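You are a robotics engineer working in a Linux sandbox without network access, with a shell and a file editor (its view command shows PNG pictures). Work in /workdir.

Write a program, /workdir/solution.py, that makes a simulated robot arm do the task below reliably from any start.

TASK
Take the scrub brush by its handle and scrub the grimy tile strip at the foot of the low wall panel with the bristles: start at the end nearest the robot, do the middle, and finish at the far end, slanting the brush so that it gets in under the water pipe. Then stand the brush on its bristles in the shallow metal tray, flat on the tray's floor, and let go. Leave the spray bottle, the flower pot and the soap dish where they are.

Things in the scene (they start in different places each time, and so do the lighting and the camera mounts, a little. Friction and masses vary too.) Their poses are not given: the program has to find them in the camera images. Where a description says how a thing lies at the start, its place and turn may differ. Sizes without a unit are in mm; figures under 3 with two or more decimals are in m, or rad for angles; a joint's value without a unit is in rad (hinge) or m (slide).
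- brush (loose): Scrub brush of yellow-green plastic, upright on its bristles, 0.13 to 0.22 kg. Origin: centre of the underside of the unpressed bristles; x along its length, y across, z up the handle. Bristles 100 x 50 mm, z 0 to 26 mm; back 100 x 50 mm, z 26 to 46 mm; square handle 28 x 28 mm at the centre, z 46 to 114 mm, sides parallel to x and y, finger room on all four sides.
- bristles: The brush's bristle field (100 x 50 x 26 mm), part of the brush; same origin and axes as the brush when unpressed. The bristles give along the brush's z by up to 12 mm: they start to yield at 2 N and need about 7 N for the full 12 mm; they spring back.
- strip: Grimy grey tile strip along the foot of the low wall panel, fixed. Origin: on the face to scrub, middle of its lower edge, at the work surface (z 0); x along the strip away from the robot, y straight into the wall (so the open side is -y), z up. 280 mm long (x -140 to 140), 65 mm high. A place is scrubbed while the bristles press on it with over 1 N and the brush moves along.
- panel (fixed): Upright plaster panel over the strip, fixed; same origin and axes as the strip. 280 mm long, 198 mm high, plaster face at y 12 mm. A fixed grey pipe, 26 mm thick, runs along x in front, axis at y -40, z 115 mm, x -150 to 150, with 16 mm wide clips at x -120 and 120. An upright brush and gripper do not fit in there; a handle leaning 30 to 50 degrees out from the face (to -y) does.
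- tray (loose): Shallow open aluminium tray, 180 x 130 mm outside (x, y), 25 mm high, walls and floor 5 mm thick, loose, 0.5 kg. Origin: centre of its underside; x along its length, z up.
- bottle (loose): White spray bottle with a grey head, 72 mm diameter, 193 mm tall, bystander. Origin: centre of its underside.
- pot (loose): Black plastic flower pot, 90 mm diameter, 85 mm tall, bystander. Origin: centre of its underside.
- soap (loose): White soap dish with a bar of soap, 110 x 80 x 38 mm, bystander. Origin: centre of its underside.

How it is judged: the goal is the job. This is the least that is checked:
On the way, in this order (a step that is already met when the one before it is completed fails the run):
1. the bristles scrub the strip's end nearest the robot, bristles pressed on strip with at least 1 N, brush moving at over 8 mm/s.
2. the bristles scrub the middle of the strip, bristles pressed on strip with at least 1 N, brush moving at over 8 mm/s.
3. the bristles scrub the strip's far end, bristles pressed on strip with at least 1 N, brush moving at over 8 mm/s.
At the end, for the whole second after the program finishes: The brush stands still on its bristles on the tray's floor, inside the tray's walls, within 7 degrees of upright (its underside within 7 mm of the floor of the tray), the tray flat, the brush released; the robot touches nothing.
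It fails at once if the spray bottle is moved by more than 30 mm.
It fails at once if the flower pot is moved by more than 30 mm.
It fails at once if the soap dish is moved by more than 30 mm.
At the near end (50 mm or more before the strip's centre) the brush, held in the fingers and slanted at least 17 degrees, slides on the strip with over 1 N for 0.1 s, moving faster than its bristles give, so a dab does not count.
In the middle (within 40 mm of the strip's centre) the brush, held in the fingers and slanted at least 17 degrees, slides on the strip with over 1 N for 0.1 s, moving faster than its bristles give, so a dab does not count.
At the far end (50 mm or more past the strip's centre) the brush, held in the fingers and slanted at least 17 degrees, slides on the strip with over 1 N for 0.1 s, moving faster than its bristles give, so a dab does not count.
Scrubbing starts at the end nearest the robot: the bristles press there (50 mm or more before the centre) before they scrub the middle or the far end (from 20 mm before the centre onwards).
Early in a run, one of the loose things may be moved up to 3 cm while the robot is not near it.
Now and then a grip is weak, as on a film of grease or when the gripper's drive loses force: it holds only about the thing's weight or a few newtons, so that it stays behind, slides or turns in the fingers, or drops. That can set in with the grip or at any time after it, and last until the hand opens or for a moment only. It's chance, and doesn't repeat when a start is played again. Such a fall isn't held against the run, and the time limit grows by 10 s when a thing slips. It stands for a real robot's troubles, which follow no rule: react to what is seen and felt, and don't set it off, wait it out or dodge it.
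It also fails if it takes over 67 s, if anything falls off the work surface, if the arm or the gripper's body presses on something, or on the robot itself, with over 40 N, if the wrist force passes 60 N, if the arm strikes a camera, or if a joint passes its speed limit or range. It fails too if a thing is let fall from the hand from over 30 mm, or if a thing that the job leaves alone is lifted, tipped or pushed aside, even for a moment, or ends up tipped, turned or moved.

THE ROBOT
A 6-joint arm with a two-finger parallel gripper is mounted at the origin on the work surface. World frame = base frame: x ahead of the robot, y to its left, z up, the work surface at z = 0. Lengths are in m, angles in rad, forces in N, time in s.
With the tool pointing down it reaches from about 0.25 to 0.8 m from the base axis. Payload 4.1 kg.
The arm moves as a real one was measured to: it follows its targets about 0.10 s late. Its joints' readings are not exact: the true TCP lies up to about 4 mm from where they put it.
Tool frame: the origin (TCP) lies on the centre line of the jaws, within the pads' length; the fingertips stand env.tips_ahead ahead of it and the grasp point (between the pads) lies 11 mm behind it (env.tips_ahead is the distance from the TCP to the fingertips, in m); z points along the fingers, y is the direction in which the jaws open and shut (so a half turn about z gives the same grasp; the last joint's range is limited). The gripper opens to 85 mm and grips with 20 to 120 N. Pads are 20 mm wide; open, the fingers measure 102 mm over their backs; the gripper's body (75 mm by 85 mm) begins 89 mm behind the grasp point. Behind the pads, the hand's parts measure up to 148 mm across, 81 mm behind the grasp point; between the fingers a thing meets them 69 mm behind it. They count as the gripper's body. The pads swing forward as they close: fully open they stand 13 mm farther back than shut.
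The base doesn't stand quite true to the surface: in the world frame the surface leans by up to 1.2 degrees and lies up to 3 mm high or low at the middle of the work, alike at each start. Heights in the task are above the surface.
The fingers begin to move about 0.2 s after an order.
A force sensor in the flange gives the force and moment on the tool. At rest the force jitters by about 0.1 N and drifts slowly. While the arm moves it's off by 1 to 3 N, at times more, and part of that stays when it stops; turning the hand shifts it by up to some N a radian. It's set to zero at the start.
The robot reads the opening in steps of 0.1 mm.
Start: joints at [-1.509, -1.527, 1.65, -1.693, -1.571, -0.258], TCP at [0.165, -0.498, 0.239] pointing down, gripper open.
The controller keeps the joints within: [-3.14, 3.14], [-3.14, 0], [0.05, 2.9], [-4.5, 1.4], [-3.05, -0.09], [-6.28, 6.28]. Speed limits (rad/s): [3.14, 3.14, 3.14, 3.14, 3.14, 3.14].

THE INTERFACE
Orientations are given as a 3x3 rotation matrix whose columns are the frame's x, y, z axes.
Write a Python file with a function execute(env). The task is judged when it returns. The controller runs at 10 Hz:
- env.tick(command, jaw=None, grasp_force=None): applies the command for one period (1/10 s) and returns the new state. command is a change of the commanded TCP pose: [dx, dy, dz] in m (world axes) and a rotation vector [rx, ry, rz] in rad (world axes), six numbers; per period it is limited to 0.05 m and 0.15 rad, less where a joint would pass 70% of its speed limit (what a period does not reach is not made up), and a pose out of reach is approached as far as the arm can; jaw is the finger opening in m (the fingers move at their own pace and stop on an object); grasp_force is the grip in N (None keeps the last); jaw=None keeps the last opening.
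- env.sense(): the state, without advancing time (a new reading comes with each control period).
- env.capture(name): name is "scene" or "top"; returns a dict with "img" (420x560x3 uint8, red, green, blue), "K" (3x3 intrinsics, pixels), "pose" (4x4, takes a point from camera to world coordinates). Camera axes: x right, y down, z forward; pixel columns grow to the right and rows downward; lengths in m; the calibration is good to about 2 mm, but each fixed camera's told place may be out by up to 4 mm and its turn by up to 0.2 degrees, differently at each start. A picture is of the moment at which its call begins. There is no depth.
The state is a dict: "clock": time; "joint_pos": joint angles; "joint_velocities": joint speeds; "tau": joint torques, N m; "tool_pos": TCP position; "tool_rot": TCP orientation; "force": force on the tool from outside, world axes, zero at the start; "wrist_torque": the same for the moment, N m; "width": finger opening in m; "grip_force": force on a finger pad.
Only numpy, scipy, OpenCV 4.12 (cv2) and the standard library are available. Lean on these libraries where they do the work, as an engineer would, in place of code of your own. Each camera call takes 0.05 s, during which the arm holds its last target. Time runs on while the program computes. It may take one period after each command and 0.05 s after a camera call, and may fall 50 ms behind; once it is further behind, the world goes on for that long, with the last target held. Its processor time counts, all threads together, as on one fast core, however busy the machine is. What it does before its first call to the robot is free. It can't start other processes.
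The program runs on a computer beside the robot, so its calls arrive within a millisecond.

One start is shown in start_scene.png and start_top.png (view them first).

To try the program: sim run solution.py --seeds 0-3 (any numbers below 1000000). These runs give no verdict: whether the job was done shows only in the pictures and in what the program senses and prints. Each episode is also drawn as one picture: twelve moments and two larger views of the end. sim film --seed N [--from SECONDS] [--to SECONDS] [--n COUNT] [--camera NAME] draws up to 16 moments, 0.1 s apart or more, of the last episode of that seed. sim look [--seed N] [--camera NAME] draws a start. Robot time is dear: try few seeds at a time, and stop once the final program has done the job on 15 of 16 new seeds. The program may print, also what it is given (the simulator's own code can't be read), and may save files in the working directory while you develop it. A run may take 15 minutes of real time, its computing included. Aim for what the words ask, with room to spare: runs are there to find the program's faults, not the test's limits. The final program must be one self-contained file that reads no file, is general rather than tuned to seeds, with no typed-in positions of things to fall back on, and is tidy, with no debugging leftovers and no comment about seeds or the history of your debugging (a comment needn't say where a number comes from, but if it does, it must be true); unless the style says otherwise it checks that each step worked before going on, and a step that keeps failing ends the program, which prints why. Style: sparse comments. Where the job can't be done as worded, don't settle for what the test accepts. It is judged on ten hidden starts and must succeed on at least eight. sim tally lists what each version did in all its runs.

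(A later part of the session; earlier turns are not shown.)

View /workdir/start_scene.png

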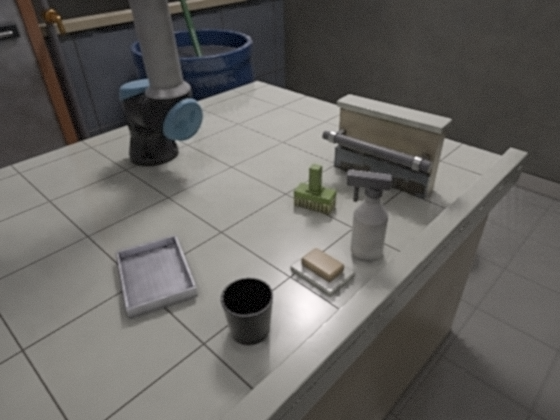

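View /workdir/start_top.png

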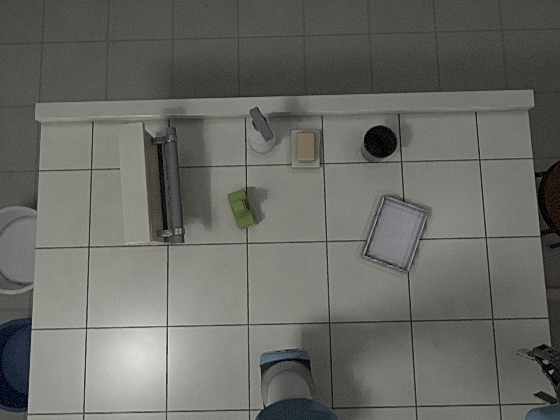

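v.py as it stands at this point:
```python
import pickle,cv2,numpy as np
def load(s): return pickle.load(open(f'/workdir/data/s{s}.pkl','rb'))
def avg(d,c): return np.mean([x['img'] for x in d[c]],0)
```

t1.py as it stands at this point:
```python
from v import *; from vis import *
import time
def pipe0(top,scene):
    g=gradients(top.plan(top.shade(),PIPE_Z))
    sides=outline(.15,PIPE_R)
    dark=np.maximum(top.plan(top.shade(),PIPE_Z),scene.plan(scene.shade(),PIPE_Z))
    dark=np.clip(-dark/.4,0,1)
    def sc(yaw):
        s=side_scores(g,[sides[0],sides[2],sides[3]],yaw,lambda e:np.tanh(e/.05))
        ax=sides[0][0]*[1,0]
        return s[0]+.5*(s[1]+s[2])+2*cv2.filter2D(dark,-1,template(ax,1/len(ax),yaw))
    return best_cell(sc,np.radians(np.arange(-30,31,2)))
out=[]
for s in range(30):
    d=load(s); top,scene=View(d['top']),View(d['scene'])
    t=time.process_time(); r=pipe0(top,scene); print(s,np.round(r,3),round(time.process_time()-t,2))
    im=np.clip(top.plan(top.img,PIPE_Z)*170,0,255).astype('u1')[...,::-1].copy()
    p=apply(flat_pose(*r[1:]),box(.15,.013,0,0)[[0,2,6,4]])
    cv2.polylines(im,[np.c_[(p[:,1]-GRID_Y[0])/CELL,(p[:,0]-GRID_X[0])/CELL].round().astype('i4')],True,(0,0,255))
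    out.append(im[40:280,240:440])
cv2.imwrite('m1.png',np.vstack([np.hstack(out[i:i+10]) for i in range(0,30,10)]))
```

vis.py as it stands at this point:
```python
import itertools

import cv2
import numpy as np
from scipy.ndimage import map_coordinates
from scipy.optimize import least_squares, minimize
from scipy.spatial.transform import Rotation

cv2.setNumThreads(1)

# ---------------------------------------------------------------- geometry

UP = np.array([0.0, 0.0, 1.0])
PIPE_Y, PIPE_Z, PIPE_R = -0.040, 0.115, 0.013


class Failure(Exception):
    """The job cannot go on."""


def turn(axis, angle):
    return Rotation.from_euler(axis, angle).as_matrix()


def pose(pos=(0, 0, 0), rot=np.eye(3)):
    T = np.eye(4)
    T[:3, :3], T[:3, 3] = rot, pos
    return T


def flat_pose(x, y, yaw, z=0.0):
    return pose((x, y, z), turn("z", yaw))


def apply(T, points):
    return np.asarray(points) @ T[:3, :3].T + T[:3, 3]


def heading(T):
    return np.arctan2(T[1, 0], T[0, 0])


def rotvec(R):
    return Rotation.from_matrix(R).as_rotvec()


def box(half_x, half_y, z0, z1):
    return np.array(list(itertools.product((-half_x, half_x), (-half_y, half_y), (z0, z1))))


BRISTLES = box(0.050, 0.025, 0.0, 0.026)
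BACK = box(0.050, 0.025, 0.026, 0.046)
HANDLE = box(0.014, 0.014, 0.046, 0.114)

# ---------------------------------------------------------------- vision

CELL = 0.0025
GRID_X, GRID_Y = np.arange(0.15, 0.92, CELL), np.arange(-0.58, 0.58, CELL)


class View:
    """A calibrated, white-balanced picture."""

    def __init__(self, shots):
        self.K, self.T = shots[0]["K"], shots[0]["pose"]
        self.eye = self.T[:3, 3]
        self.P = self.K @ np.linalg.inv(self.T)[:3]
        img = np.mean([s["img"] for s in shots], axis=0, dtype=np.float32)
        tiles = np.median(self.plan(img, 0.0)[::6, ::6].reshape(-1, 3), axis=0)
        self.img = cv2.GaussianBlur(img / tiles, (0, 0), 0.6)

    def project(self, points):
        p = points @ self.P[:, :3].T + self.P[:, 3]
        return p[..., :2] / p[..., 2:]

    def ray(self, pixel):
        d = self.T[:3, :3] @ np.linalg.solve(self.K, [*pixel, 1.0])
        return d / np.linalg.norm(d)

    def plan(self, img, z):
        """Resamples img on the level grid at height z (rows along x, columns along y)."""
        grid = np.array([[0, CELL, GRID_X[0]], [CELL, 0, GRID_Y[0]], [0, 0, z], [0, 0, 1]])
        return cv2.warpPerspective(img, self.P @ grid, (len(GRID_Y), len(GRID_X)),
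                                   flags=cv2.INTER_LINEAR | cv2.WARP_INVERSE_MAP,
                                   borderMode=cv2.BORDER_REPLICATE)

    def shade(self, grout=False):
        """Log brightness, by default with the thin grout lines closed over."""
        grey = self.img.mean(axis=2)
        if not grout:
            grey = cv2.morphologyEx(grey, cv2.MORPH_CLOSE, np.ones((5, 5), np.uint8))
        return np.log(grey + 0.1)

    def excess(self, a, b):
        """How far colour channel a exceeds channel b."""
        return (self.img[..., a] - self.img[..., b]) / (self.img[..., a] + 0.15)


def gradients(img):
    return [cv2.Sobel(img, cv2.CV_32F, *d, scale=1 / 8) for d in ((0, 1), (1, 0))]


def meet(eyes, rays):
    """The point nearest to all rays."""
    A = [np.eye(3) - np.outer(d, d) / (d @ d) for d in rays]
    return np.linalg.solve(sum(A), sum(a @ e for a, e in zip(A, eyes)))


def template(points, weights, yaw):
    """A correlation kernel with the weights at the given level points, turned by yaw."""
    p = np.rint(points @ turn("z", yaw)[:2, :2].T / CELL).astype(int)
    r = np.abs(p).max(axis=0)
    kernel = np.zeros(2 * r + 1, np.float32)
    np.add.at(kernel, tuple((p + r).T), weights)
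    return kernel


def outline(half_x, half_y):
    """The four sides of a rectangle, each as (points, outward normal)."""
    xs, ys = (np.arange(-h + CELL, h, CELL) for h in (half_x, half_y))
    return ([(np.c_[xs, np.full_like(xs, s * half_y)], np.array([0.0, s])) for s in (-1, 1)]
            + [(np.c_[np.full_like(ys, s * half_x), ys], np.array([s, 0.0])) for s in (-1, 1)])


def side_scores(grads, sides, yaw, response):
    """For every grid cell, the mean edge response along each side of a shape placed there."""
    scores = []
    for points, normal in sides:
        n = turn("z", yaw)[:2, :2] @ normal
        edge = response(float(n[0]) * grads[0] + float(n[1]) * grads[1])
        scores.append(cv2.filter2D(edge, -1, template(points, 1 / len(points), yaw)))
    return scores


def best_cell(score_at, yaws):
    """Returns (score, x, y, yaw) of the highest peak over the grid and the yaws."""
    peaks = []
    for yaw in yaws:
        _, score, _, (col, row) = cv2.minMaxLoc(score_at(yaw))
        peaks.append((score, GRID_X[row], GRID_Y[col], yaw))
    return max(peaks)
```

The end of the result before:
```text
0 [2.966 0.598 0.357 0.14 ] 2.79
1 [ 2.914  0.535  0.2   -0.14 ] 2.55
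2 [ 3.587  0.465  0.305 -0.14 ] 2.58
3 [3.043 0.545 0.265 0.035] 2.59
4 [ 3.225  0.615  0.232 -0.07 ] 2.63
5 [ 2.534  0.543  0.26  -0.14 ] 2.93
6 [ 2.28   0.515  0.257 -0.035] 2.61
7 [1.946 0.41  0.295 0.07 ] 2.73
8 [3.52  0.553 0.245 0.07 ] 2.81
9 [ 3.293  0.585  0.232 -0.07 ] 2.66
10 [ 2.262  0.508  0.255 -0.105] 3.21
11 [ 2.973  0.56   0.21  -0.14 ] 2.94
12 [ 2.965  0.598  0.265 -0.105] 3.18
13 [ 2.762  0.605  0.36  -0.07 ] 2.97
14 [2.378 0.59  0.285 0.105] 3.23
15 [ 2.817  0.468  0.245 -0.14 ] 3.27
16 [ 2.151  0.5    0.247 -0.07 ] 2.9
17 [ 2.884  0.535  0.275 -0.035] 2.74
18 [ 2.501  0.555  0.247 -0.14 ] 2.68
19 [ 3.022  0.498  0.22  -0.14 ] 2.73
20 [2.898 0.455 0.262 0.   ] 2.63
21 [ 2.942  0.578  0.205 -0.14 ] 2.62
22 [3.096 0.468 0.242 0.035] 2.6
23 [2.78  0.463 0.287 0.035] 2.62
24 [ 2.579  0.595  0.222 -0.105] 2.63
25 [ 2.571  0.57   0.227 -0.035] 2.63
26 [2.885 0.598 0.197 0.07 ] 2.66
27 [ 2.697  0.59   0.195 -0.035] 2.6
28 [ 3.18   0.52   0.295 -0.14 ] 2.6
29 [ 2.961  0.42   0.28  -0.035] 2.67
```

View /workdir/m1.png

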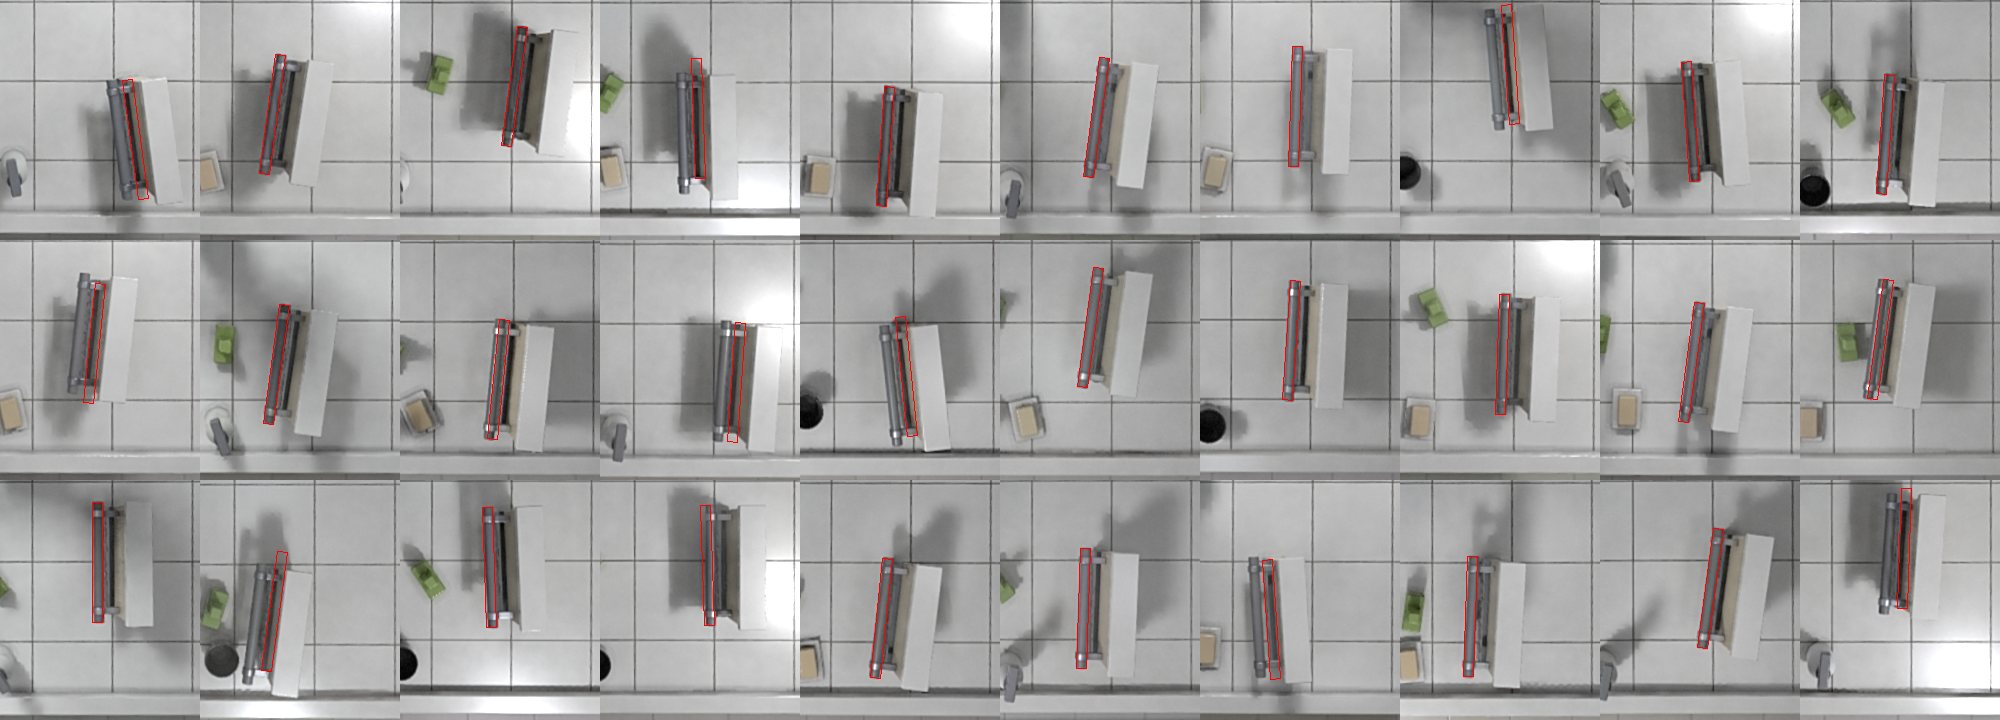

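```bash
cd /workdir; cat > t2.py <<'E'
from v import *; from vis import *
def draw(view,T,lines,f=5):
    im=np.clip(view.img*170,0,255).astype('u1')[...,::-1]
    c=view.project(apply(T,[0,0,.1])).astype(int)
    im=cv2.resize(im[c[1]-80:c[1]+80,c[0]-80:c[0]+80],None,fx=f,fy=f,interpolation=cv2.INTER_CUBIC)
    for l in lines:
        p=(view.project(apply(T,l))-(c-80)+.5)*f
        cv2.polylines(im,[p.round().astype('i4')],False,(0,0,255))
    return im
if __name__=='__main__':
  L=[[(-.15,-.04,.115),(.15,-.04,.115)],[(-.14,0,0),(.14,0,0),(.14,0,.065),(-.14,0,.065),(-.14,0,0)],
   [(-.14,.012,.198),(.14,.012,.198),(.14,.07,.198),(-.14,.07,.198),(-.14,.012,.198)],[(.14,.012,.198),(.14,.012,0),(.14,.06,0),(.14,.06,.198)]]
  o=[]
  for s,r in {20:(.455,.262,0),16:(.5,.247,-.06),1:(.535,.2,-.14)}.items():
    d=load(s); T=flat_pose(*r)@pose((0,.04,0))
    o.append(np.vstack([draw(View(d[c]),T,L,4) for c in('top','scene')]))
  cv2.imwrite('m1.png',np.hstack(o))
E
python3 t2.py
```

View /workdir/m1.png

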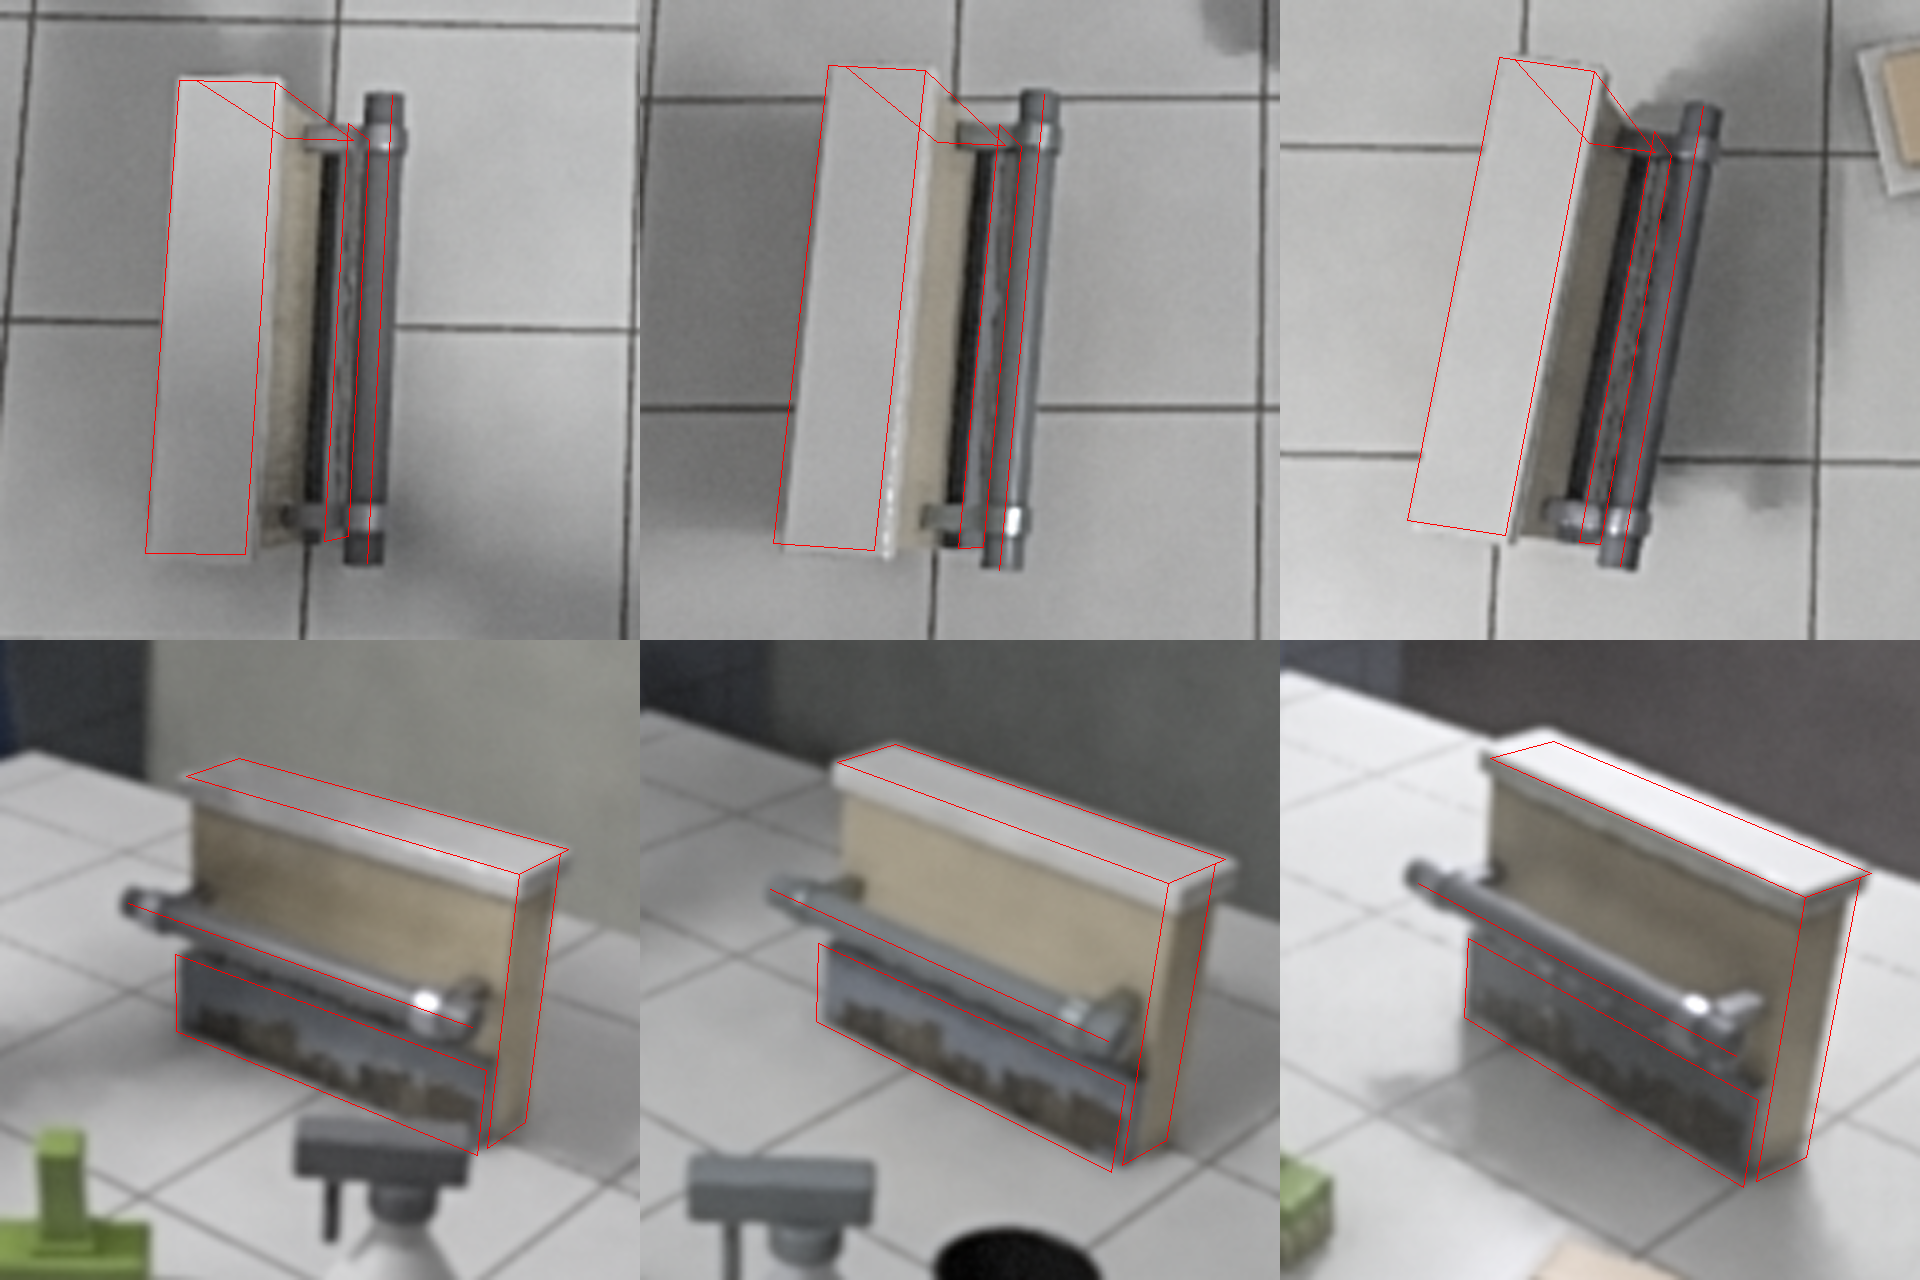

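```bash
cd /workdir; python3 - <<'E'
s=open('vis.py').read()
s=s[:s.index('CELL = 0.0025')]
s+='''CELL = 0.003
WORKSPACE = flat_pose(0.55, 0.0, 0.0), 0.33, 0.54
RED, GREEN, BLUE = range(3)


class Chart:
    """A level grid of cells, centred on and aligned with a pose; rows run along its x."""

    def __init__(self, T, half_x, half_y):
        self.shape = round(2 * half_x / CELL) + 1, round(2 * half_y / CELL) + 1
        self.T = T @ np.array([[0, CELL, -half_x], [CELL, 0, -half_y], [0, 0, 0], [0, 0, 1]])

    def sample(self, view, img, z):
        return cv2.warpPerspective(img, view.P @ pose(z * UP) @ self.T, self.shape[::-1],
                                   flags=cv2.INTER_LINEAR | cv2.WARP_INVERSE_MAP)

    def peak(self, score):
        _, best, _, (col, row) = cv2.minMaxLoc(score)
        return best, (self.T @ [col, row, 1])[:2]


class View:
    """A calibrated picture, scaled so that the tiles are 1 in every channel."""

    def __init__(self, shots):
        self.K, self.T = shots[0]["K"], shots[0]["pose"]
        self.eye = self.T[:3, 3]
        self.P = self.K @ np.linalg.inv(self.T)[:3]
        img = sum(s["img"].astype(np.float32) for s in shots)
        tiles = Chart(*WORKSPACE).sample(self, img, 0.0)[::6, ::6].reshape(-1, 3)
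        self.img = cv2.GaussianBlur(img / np.median(tiles, axis=0), (0, 0), 0.6)

    def project(self, points):
        p = points @ self.P[:, :3].T + self.P[:, 3]
        return p[..., :2] / p[..., 2:]

    def ray(self, pixel):
        d = self.T[:3, :3] @ np.linalg.solve(self.K, [*pixel, 1.0])
        return d / np.linalg.norm(d)

    def excess(self, a, b):
        return (self.img[..., a] - self.img[..., b]) / (self.img[..., a] + 0.15)

    @cached_property
    def light(self):
        return cv2.log(cv2.cvtColor(self.img, cv2.COLOR_RGB2GRAY) + 0.1) - np.float32(np.log(1.1))

    @cached_property
    def shade(self):
        """The log brightness without the thin grout lines."""
        return cv2.morphologyEx(self.light, cv2.MORPH_CLOSE, np.ones((3, 3), np.uint8))

    @cached_property
    def tan(self):
        return 2 * self.excess(RED, BLUE) * (self.excess(GREEN, RED) < 0.03)

    def without(self, *solids):
        """1 everywhere but on the outlines of the convex solids."""
        mask = np.ones(self.img.shape[:2], np.float32)
        for corners in solids:
            cv2.fillConvexPoly(mask, cv2.convexHull(np.rint(self.project(corners)).astype(np.int32)), 0)
        return mask


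def meet(eyes, rays):
    """The point nearest to all the rays."""
    A = [np.eye(3) - np.outer(d, d) / (d @ d) for d in rays]
    return np.linalg.solve(sum(A), sum(a @ e for a, e in zip(A, eyes)))


def cells(length):
    return max(1, round(length / CELL))


# Straight edges of the panel: two ends, the picture's feature, and the way in which it rises.
TOP_EDGES = [
    ((-0.11, -0.0525, 0.112), (0.0, -0.0525, 0.112), "shade", (0, -1, 0)),
    ((0.0, -0.0525, 0.112), (0.11, -0.0525, 0.112), "shade", (0, -1, 0)),
    ((0.15, -0.047, 0.124), (0.15, -0.033, 0.124), "shade", (1, 0, 0)),
    ((-0.15, -0.048, 0.115), (-0.15, -0.036, 0.115), "shade", (-1, 0, 0)),
    ((0.134, -0.0275, 0.118), (0.147, -0.0275, 0.118), "shade", (0, 1, 0)),
    ((-0.13, 0.007, 0.186), (0.13, 0.007, 0.186), "tan", (0, -1, 0)),
    ((-0.10, 0.012, 0.072), (0.10, 0.012, 0.072), "shade", (0, 1, 0)),
]
SCENE_EDGES = [
    ((-0.13, 0, 0), (0.0, 0, 0), "shade", (0, 0, -1)),
    ((0.0, 0, 0), (0.13, 0, 0), "shade", (0, 0, -1)),
    ((-0.14, 0, 0.01), (-0.14, 0, 0.06), "shade", (-1, 0, 0)),
    ((-0.13, 0.007, 0.186), (0.13, 0.007, 0.186), "tan", (0, 0, -1)),
    ((-0.14, 0.012, 0.135), (-0.14, 0.012, 0.175), "tan", (1, 0, 0)),
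    ((0.14, 0.062, 0.02), (0.14, 0.062, 0.17), "tan", (0, -1, 0)),
    ((0.14, 0.012, 0.01), (0.14, 0.012, 0.06), "tan", (0, 1, 0)),
    ((-0.07, -0.0335, 0.126), (0.10, -0.0335, 0.126), "tan", (0, 0, 1)),
]


def edge_scores(view, edges, poses, span):
    """The mean contrast across the edges for each of the (x, y, yaw) poses."""
    R = turn("z", poses[:, 2:]).transpose(0, 2, 1)
    origins = (poses * [1, 1, 0])[:, None]
    total = 0.0
    for a, b, feature, rise in edges:
        ends = view.project(np.array([a, b, np.add(a, 0.002 * np.array(rise))]) @ R + origins)
        along = ends[:, 1] - ends[:, 0]
        normal = along[:, ::-1] * [1, -1] / np.linalg.norm(along, axis=1, keepdims=True)
        normal *= np.sign(np.sum(normal * (ends[:, 2] - ends[:, 0]), axis=1, keepdims=True))
        points = ends[:, :1] + np.linspace(0, 1, 10)[:, None] * along[:, None]
        high, low = (cv2.remap(getattr(view, feature), (points + s * normal[:, None]).astype(np.float32),
                               None, cv2.INTER_LINEAR) for s in (span, -span))
        total += np.tanh((high - low) / 0.3).mean(axis=1)
    return total / len(edges)


def find_strip(top, scene):
    chart = Chart(*WORKSPACE)
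    plaster = np.minimum(*(chart.sample(v, v.tan, 0.155) for v in (top, scene)))
    _, xy = chart.peak(cv2.blur(np.clip(plaster, 0, 0.3), (cells(0.05), cells(0.26))))

    def search(sources, centre, steps, counts, span):
        grid = np.array(list(itertools.product(*(np.arange(-n, n + 1) for n in counts))))
        poses = centre + grid * steps
        scores = sum(edge_scores(v, edges, poses, span) for v, edges in sources) / len(sources)
        return poses[scores.argmax()], scores.max()

    sources = [(top, TOP_EDGES), (scene, SCENE_EDGES)]
    rough, _ = search(sources, [*xy, 0.0], (0.01, 0.006, 0.05), (6, 7, 9), 3.0)
    fits = []
    for source in sources:
        fit, _ = search([source], rough, (0.003, 0.003, 0.015), (5, 5, 4), 1.5)
        fit, score = search([source], fit, (0.0007, 0.0007, 0.003), (4, 4, 4), 1.0)
        if score < 0.2:
            raise Failure("the wall panel was not found")
        fits.append(fit)
    pipe = np.array([0.0, PIPE_Y, PIPE_Z])
    eyes = [top.eye, scene.eye]
    centre = meet(eyes, [apply(flat_pose(*f), pipe) - e for f, e in zip(fits, eyes)])
    R = turn("z", 0.7 * fits[0][2] + 0.3 * fits[1][2])
    find_strip.dbg = fits, score
    return pose(centre - R @ pipe, R)


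def find_rectangle(view, img, mask, z, size, region, yaws, contrast, bonus=None):
    """Returns (score, pose) of the level rectangle at height z with the clearest four sides.

    contrast turns the outward slope of img into a value of at most 1.
    """
    T, half_x, half_y = region
    nx, ny = cells(size[0] / 2), cells(size[1] / 2)
    best = -np.inf, None
    for yaw in yaws:
        c, s = abs(np.cos(yaw)), abs(np.sin(yaw))
        chart = Chart(flat_pose(*T[:2, 3], yaw), c * half_x + s * half_y, s * half_x + c * half_y)
        plan, free = chart.sample(view, img, z), chart.sample(view, mask, z)
        sides = []
        for axis, shift, window in ((0, nx, (2 * ny - 2, 1)), (1, ny, (1, 2 * nx - 2))):
            slope = cv2.Sobel(plan, -1, axis, 1 - axis, scale=1 / 8) * free
            sides += [np.roll(cv2.blur(contrast(sign * slope), window), -sign * shift, axis) for sign in (1, -1)]
        score = (sum(sides) / 4 + np.minimum.reduce(sides)) / 2
        if bonus:
            score *= bonus(chart)
        score, xy = chart.peak(score[:, :] * free)
        if score > best[0]:
            best = score, flat_pose(*xy, yaw)
    return best


def panel_solid(strip):
    return apply(strip, box(0.155, 0.065, 0.0, 0.125) + [0, 0.007, 0]), apply(strip, box(0.15, 0.036, 0, 0.2) + [0, 0.037, 0])


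def find_tray(top, mask, region):
    def contrast(slope):
        return cv2.dilate(np.minimum(np.abs(slope) / 0.06, 1), np.ones((3, 3), np.uint8))

    return find_rectangle(top, top.light, mask, 0.02, (0.174, 0.124), region,
                          np.radians(np.arange(-90, 90, 4)), contrast)


def find_soap(top, mask, region):
    return find_rectangle(top, top.tan, mask, 0.035, (0.072, 0.046), region,
                          np.radians(np.arange(-90, 90, 12)), lambda slope: np.clip(-slope / 0.08, 0, 1))


def find_pot(top, mask, region):
    chart = Chart(*region)
    dark = np.clip(-chart.sample(top, top.shade * mask, 0.085), 0, 1)
    r = np.hypot(*np.ogrid[-20:21, -20:21]) * CELL
    disc, ring = r < 0.043, (r > 0.047) & (r < 0.06)
    score, xy = chart.peak(cv2.filter2D(dark, -1, disc / disc.sum() - 0.7 * ring / ring.sum()))
    return score, flat_pose(*xy, 0.0)


def find_bottle(top, scene, mask, region):
    """The pose is that of the spray head, which must be dark in both views."""
    def dark(chart):
        shade = np.maximum(*(chart.sample(v, v.shade, 0.183) for v in (top, scene)))
        return cv2.blur(np.clip(-shade / 0.25, 0, 1), (cells(0.012), cells(0.07)))

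    return find_rectangle(top, top.shade, mask, 0.188, (0.086, 0.026), region,
                          np.radians(np.arange(-90, 90, 9)), lambda slope: np.clip(slope / 0.06, 0, 1), dark)
'''
s=s.replace('import itertools\n','import itertools\nfrom functools import cached_property\n')
open('vis.py','w').write(s)
E
cat > t1.py <<'E'
from v import *; from vis import *
import time,sys
out=[];out2=[]
def poly(im,v,T,b,col=(0,0,255)):
    cv2.polylines(im,[cv2.convexHull(np.rint(v.project(apply(T,b))*16).astype('i4'))],True,col,1,cv2.LINE_AA,4)
for s in range(30):
    d=load(s); t=[time.process_time()]; top,scene=View(d['top']),View(d['scene'])
    S=find_strip(top,scene); t.append(time.process_time())
    m=top.without(*panel_solid(S))
    a=find_tray(top,m,WORKSPACE); t.append(time.process_time())
    b=find_soap(top,m,WORKSPACE); t.append(time.process_time())
    c=find_pot(top,m,WORKSPACE); t.append(time.process_time())
    e=find_bottle(top,scene,m,WORKSPACE); t.append(time.process_time())
    f,sc=find_strip.dbg
    print(s,np.round(S[:3,3],3),round(heading(S),3),np.round((f[0]-f[1])*1000),round(sc,2),np.round([a[0],b[0],c[0],e[0]],2),np.round(np.diff(t),2),[np.round(apply(np.linalg.inv(S),k[1][:3,3])[:2]*1000).tolist() for k in(b,c,e) if apply(np.linalg.inv(S),k[1][:3,3])[1]>-.27])
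    for v,o,E,sl in((top,out,TOP_EDGES,np.s_[80:330,80:470]),(scene,out2,SCENE_EDGES,np.s_[60:380,80:470])):
        im=np.clip(v.img*170,0,255).astype('u1')[...,::-1].copy()
        for p,q,*_ in E: poly(im,v,S,np.array([p,q]))
        poly(im,v,a[1],box(.09,.065,.025,.025));poly(im,v,b[1],box(.055,.04,0.01,.01),(255,0,0));poly(im,v,c[1],box(.045,.045,.085,.085),(0,255,0));poly(im,v,e[1],box(.043,.013,.17,.193),(0,255,255))
        o.append(im[sl])
cv2.imwrite('m1.png',np.vstack([np.hstack(out[i:i+5]) for i in range(0,30,5)]))
cv2.imwrite('m2.png',np.vstack([np.hstack(out2[i:i+5]) for i in range(0,30,5)]))
E
python3 t1.py
```

View /workdir/m1.png

View /workdir/m2.png

```text
0 [0.592 0.356 0.001] 0.126 [-0.  0. 45.] 0.49 [1.   0.56 0.82 0.79] [0.2  0.31 0.08 0.02 0.17] []
1 [0.539 0.239 0.007] -0.15 [ 9. -9. 21.] 0.48 [1.   0.53 0.84 0.73] [0.12 0.29 0.08 0.02 0.16] [[196.0, -180.0]]
2 [0.468 0.342 0.007] -0.13 [11. -9. 24.] 0.52 [1.   0.61 0.8  0.86] [0.11 0.27 0.08 0.02 0.16] []
3 [0.579 0.265 0.002] 0.024 [ 1. -2. 30.] 0.52 [1.   0.48 0.82 0.77] [0.09 0.25 0.08 0.02 0.16] [[108.0, -221.0], [64.0, -257.0]]
4 [0.614 0.271 0.004] -0.073 [ 5. -3. 27.] 0.5 [1.   0.67 0.89 0.77] [0.1  0.26 0.08 0.02 0.18] [[117.0, -192.0], [147.0, -108.0]]
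5 [0.546 0.298 0.005] -0.133 [ 7. -5. 24.] 0.42 [1.   0.6  0.84 0.74] [0.12 0.27 0.08 0.02 0.17] []
6 [0.515 0.297 0.005] -0.04 [ 8. -4. 18.] 0.51 [1.   0.51 0.82 0.64] [0.11 0.26 0.08 0.02 0.16] [[198.0, -228.0]]
7 [ 0.42   0.295 -0.003] 0.085 [-6.  2. 24.] 0.5 [1.   0.58 0.91 0.6 ] [0.11 0.25 0.08 0.02 0.16] [[-252.0, -246.0]]
8 [0.546 0.283 0.006] 0.08 [10. -5. 15.] 0.45 [1.   0.62 0.77 0.7 ] [0.1  0.26 0.08 0.02 0.17] [[135.0, -231.0]]
9 [0.587 0.274 0.003] -0.078 [ 0. -7. 27.] 0.46 [1.   0.49 0.74 0.74] [0.09 0.26 0.08 0.02 0.17] [[162.0, -208.0], [159.0, -233.0]]
10 [0.487 0.255 0.002] -0.108 [ 0. -7. 30.] 0.44 [1.   0.57 0.86 0.68] [0.1  0.26 0.08 0.02 0.16] [[239.0, -186.0], [211.0, -221.0]]
11 [ 0.563  0.25  -0.   ] -0.15 [ 1.  3. 21.] 0.47 [1.   0.59 0.78 0.86] [0.1  0.25 0.08 0.02 0.16] []
12 [ 0.599  0.294 -0.003] -0.103 [-3.  8. 21.] 0.47 [1.   0.62 0.84 0.85] [0.11 0.26 0.08 0.02 0.16] [[132.0, -210.0]]
13 [0.599 0.358 0.007] -0.086 [12. -4. 42.] 0.43 [1.   0.58 0.79 0.86] [0.11 0.25 0.07 0.02 0.16] []
14 [0.605 0.283 0.006] 0.116 [ 7. -6. 18.] 0.44 [1.   0.54 0.85 0.67] [0.1  0.25 0.08 0.02 0.22] [[51.0, -255.0], [34.0, -245.0]]
15 [0.474 0.284 0.002] -0.142 [ 2. -4. 24.] 0.53 [1.   0.48 0.82 0.77] [0.1  0.25 0.07 0.02 0.16] [[270.0, -149.0], [211.0, -150.0]]
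16 [ 0.504  0.288 -0.   ] -0.052 [-4. -4. 21.] 0.49 [1.   0.55 0.82 0.6 ] [0.11 0.28 0.08 0.02 0.19] [[233.0, -235.0]]
17 [ 0.534  0.318 -0.   ] -0.046 [-2.  0. 36.] 0.51 [1.   0.59 0.81 0.67] [0.1  0.25 0.08 0.02 0.16] [[200.0, -239.0]]
18 [0.559 0.289 0.001] -0.131 [ 1. -2. 27.] 0.45 [1.   0.7  0.71 0.91] [0.1  0.26 0.08 0.02 0.17] [[164.0, -178.0]]
19 [0.499 0.245 0.004] -0.133 [ 8. -2. 21.] 0.46 [1.   0.51 0.76 0.74] [0.09 0.25 0.08 0.02 0.16] [[254.0, -165.0], [200.0, -149.0]]
20 [0.454 0.305 0.001] 0.0 [-1. -2. 30.] 0.48 [1.   0.58 0.9  0.78] [0.11 0.25 0.08 0.02 0.16] [[297.0, -245.0]]
21 [0.609 0.191 0.005] -0.121 [10. -1. 21.] 0.43 [1.   0.46 0.73 0.63] [0.09 0.25 0.08 0.02 0.16] [[110.0, -107.0], [111.0, 384.0]]
22 [0.465 0.284 0.003] 0.045 [ 2. -5. 27.] 0.44 [1.   0.52 0.87 0.72] [0.1  0.27 0.08 0.02 0.16] []
23 [ 0.461  0.335 -0.002] -0.004 [-3.  6. 42.] 0.52 [1.   0.59 0.87 0.67] [0.11 0.25 0.08 0.02 0.16] []
24 [0.595 0.26  0.004] -0.12 [ 6. -5. 18.] 0.5 [1.   0.46 0.73 0.6 ] [0.11 0.25 0.08 0.02 0.16] [[156.0, -202.0], [123.0, 305.0]]
25 [ 0.571  0.267 -0.003] -0.046 [-4.  5. 27.] 0.4 [1.   0.43 0.64 0.62] [0.09 0.25 0.08 0.02 0.16] [[-414.0, -235.0]]
Traceback (most recent call last):
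  File "/workdir/t1.py", line 8, in <module>
    S=find_strip(top,scene); t.append(time.process_time())
  File "/workdir/vis.py", line 189, in find_strip
    raise Failure("the wall panel was not found")
vis.Failure: the wall panel was not found
```

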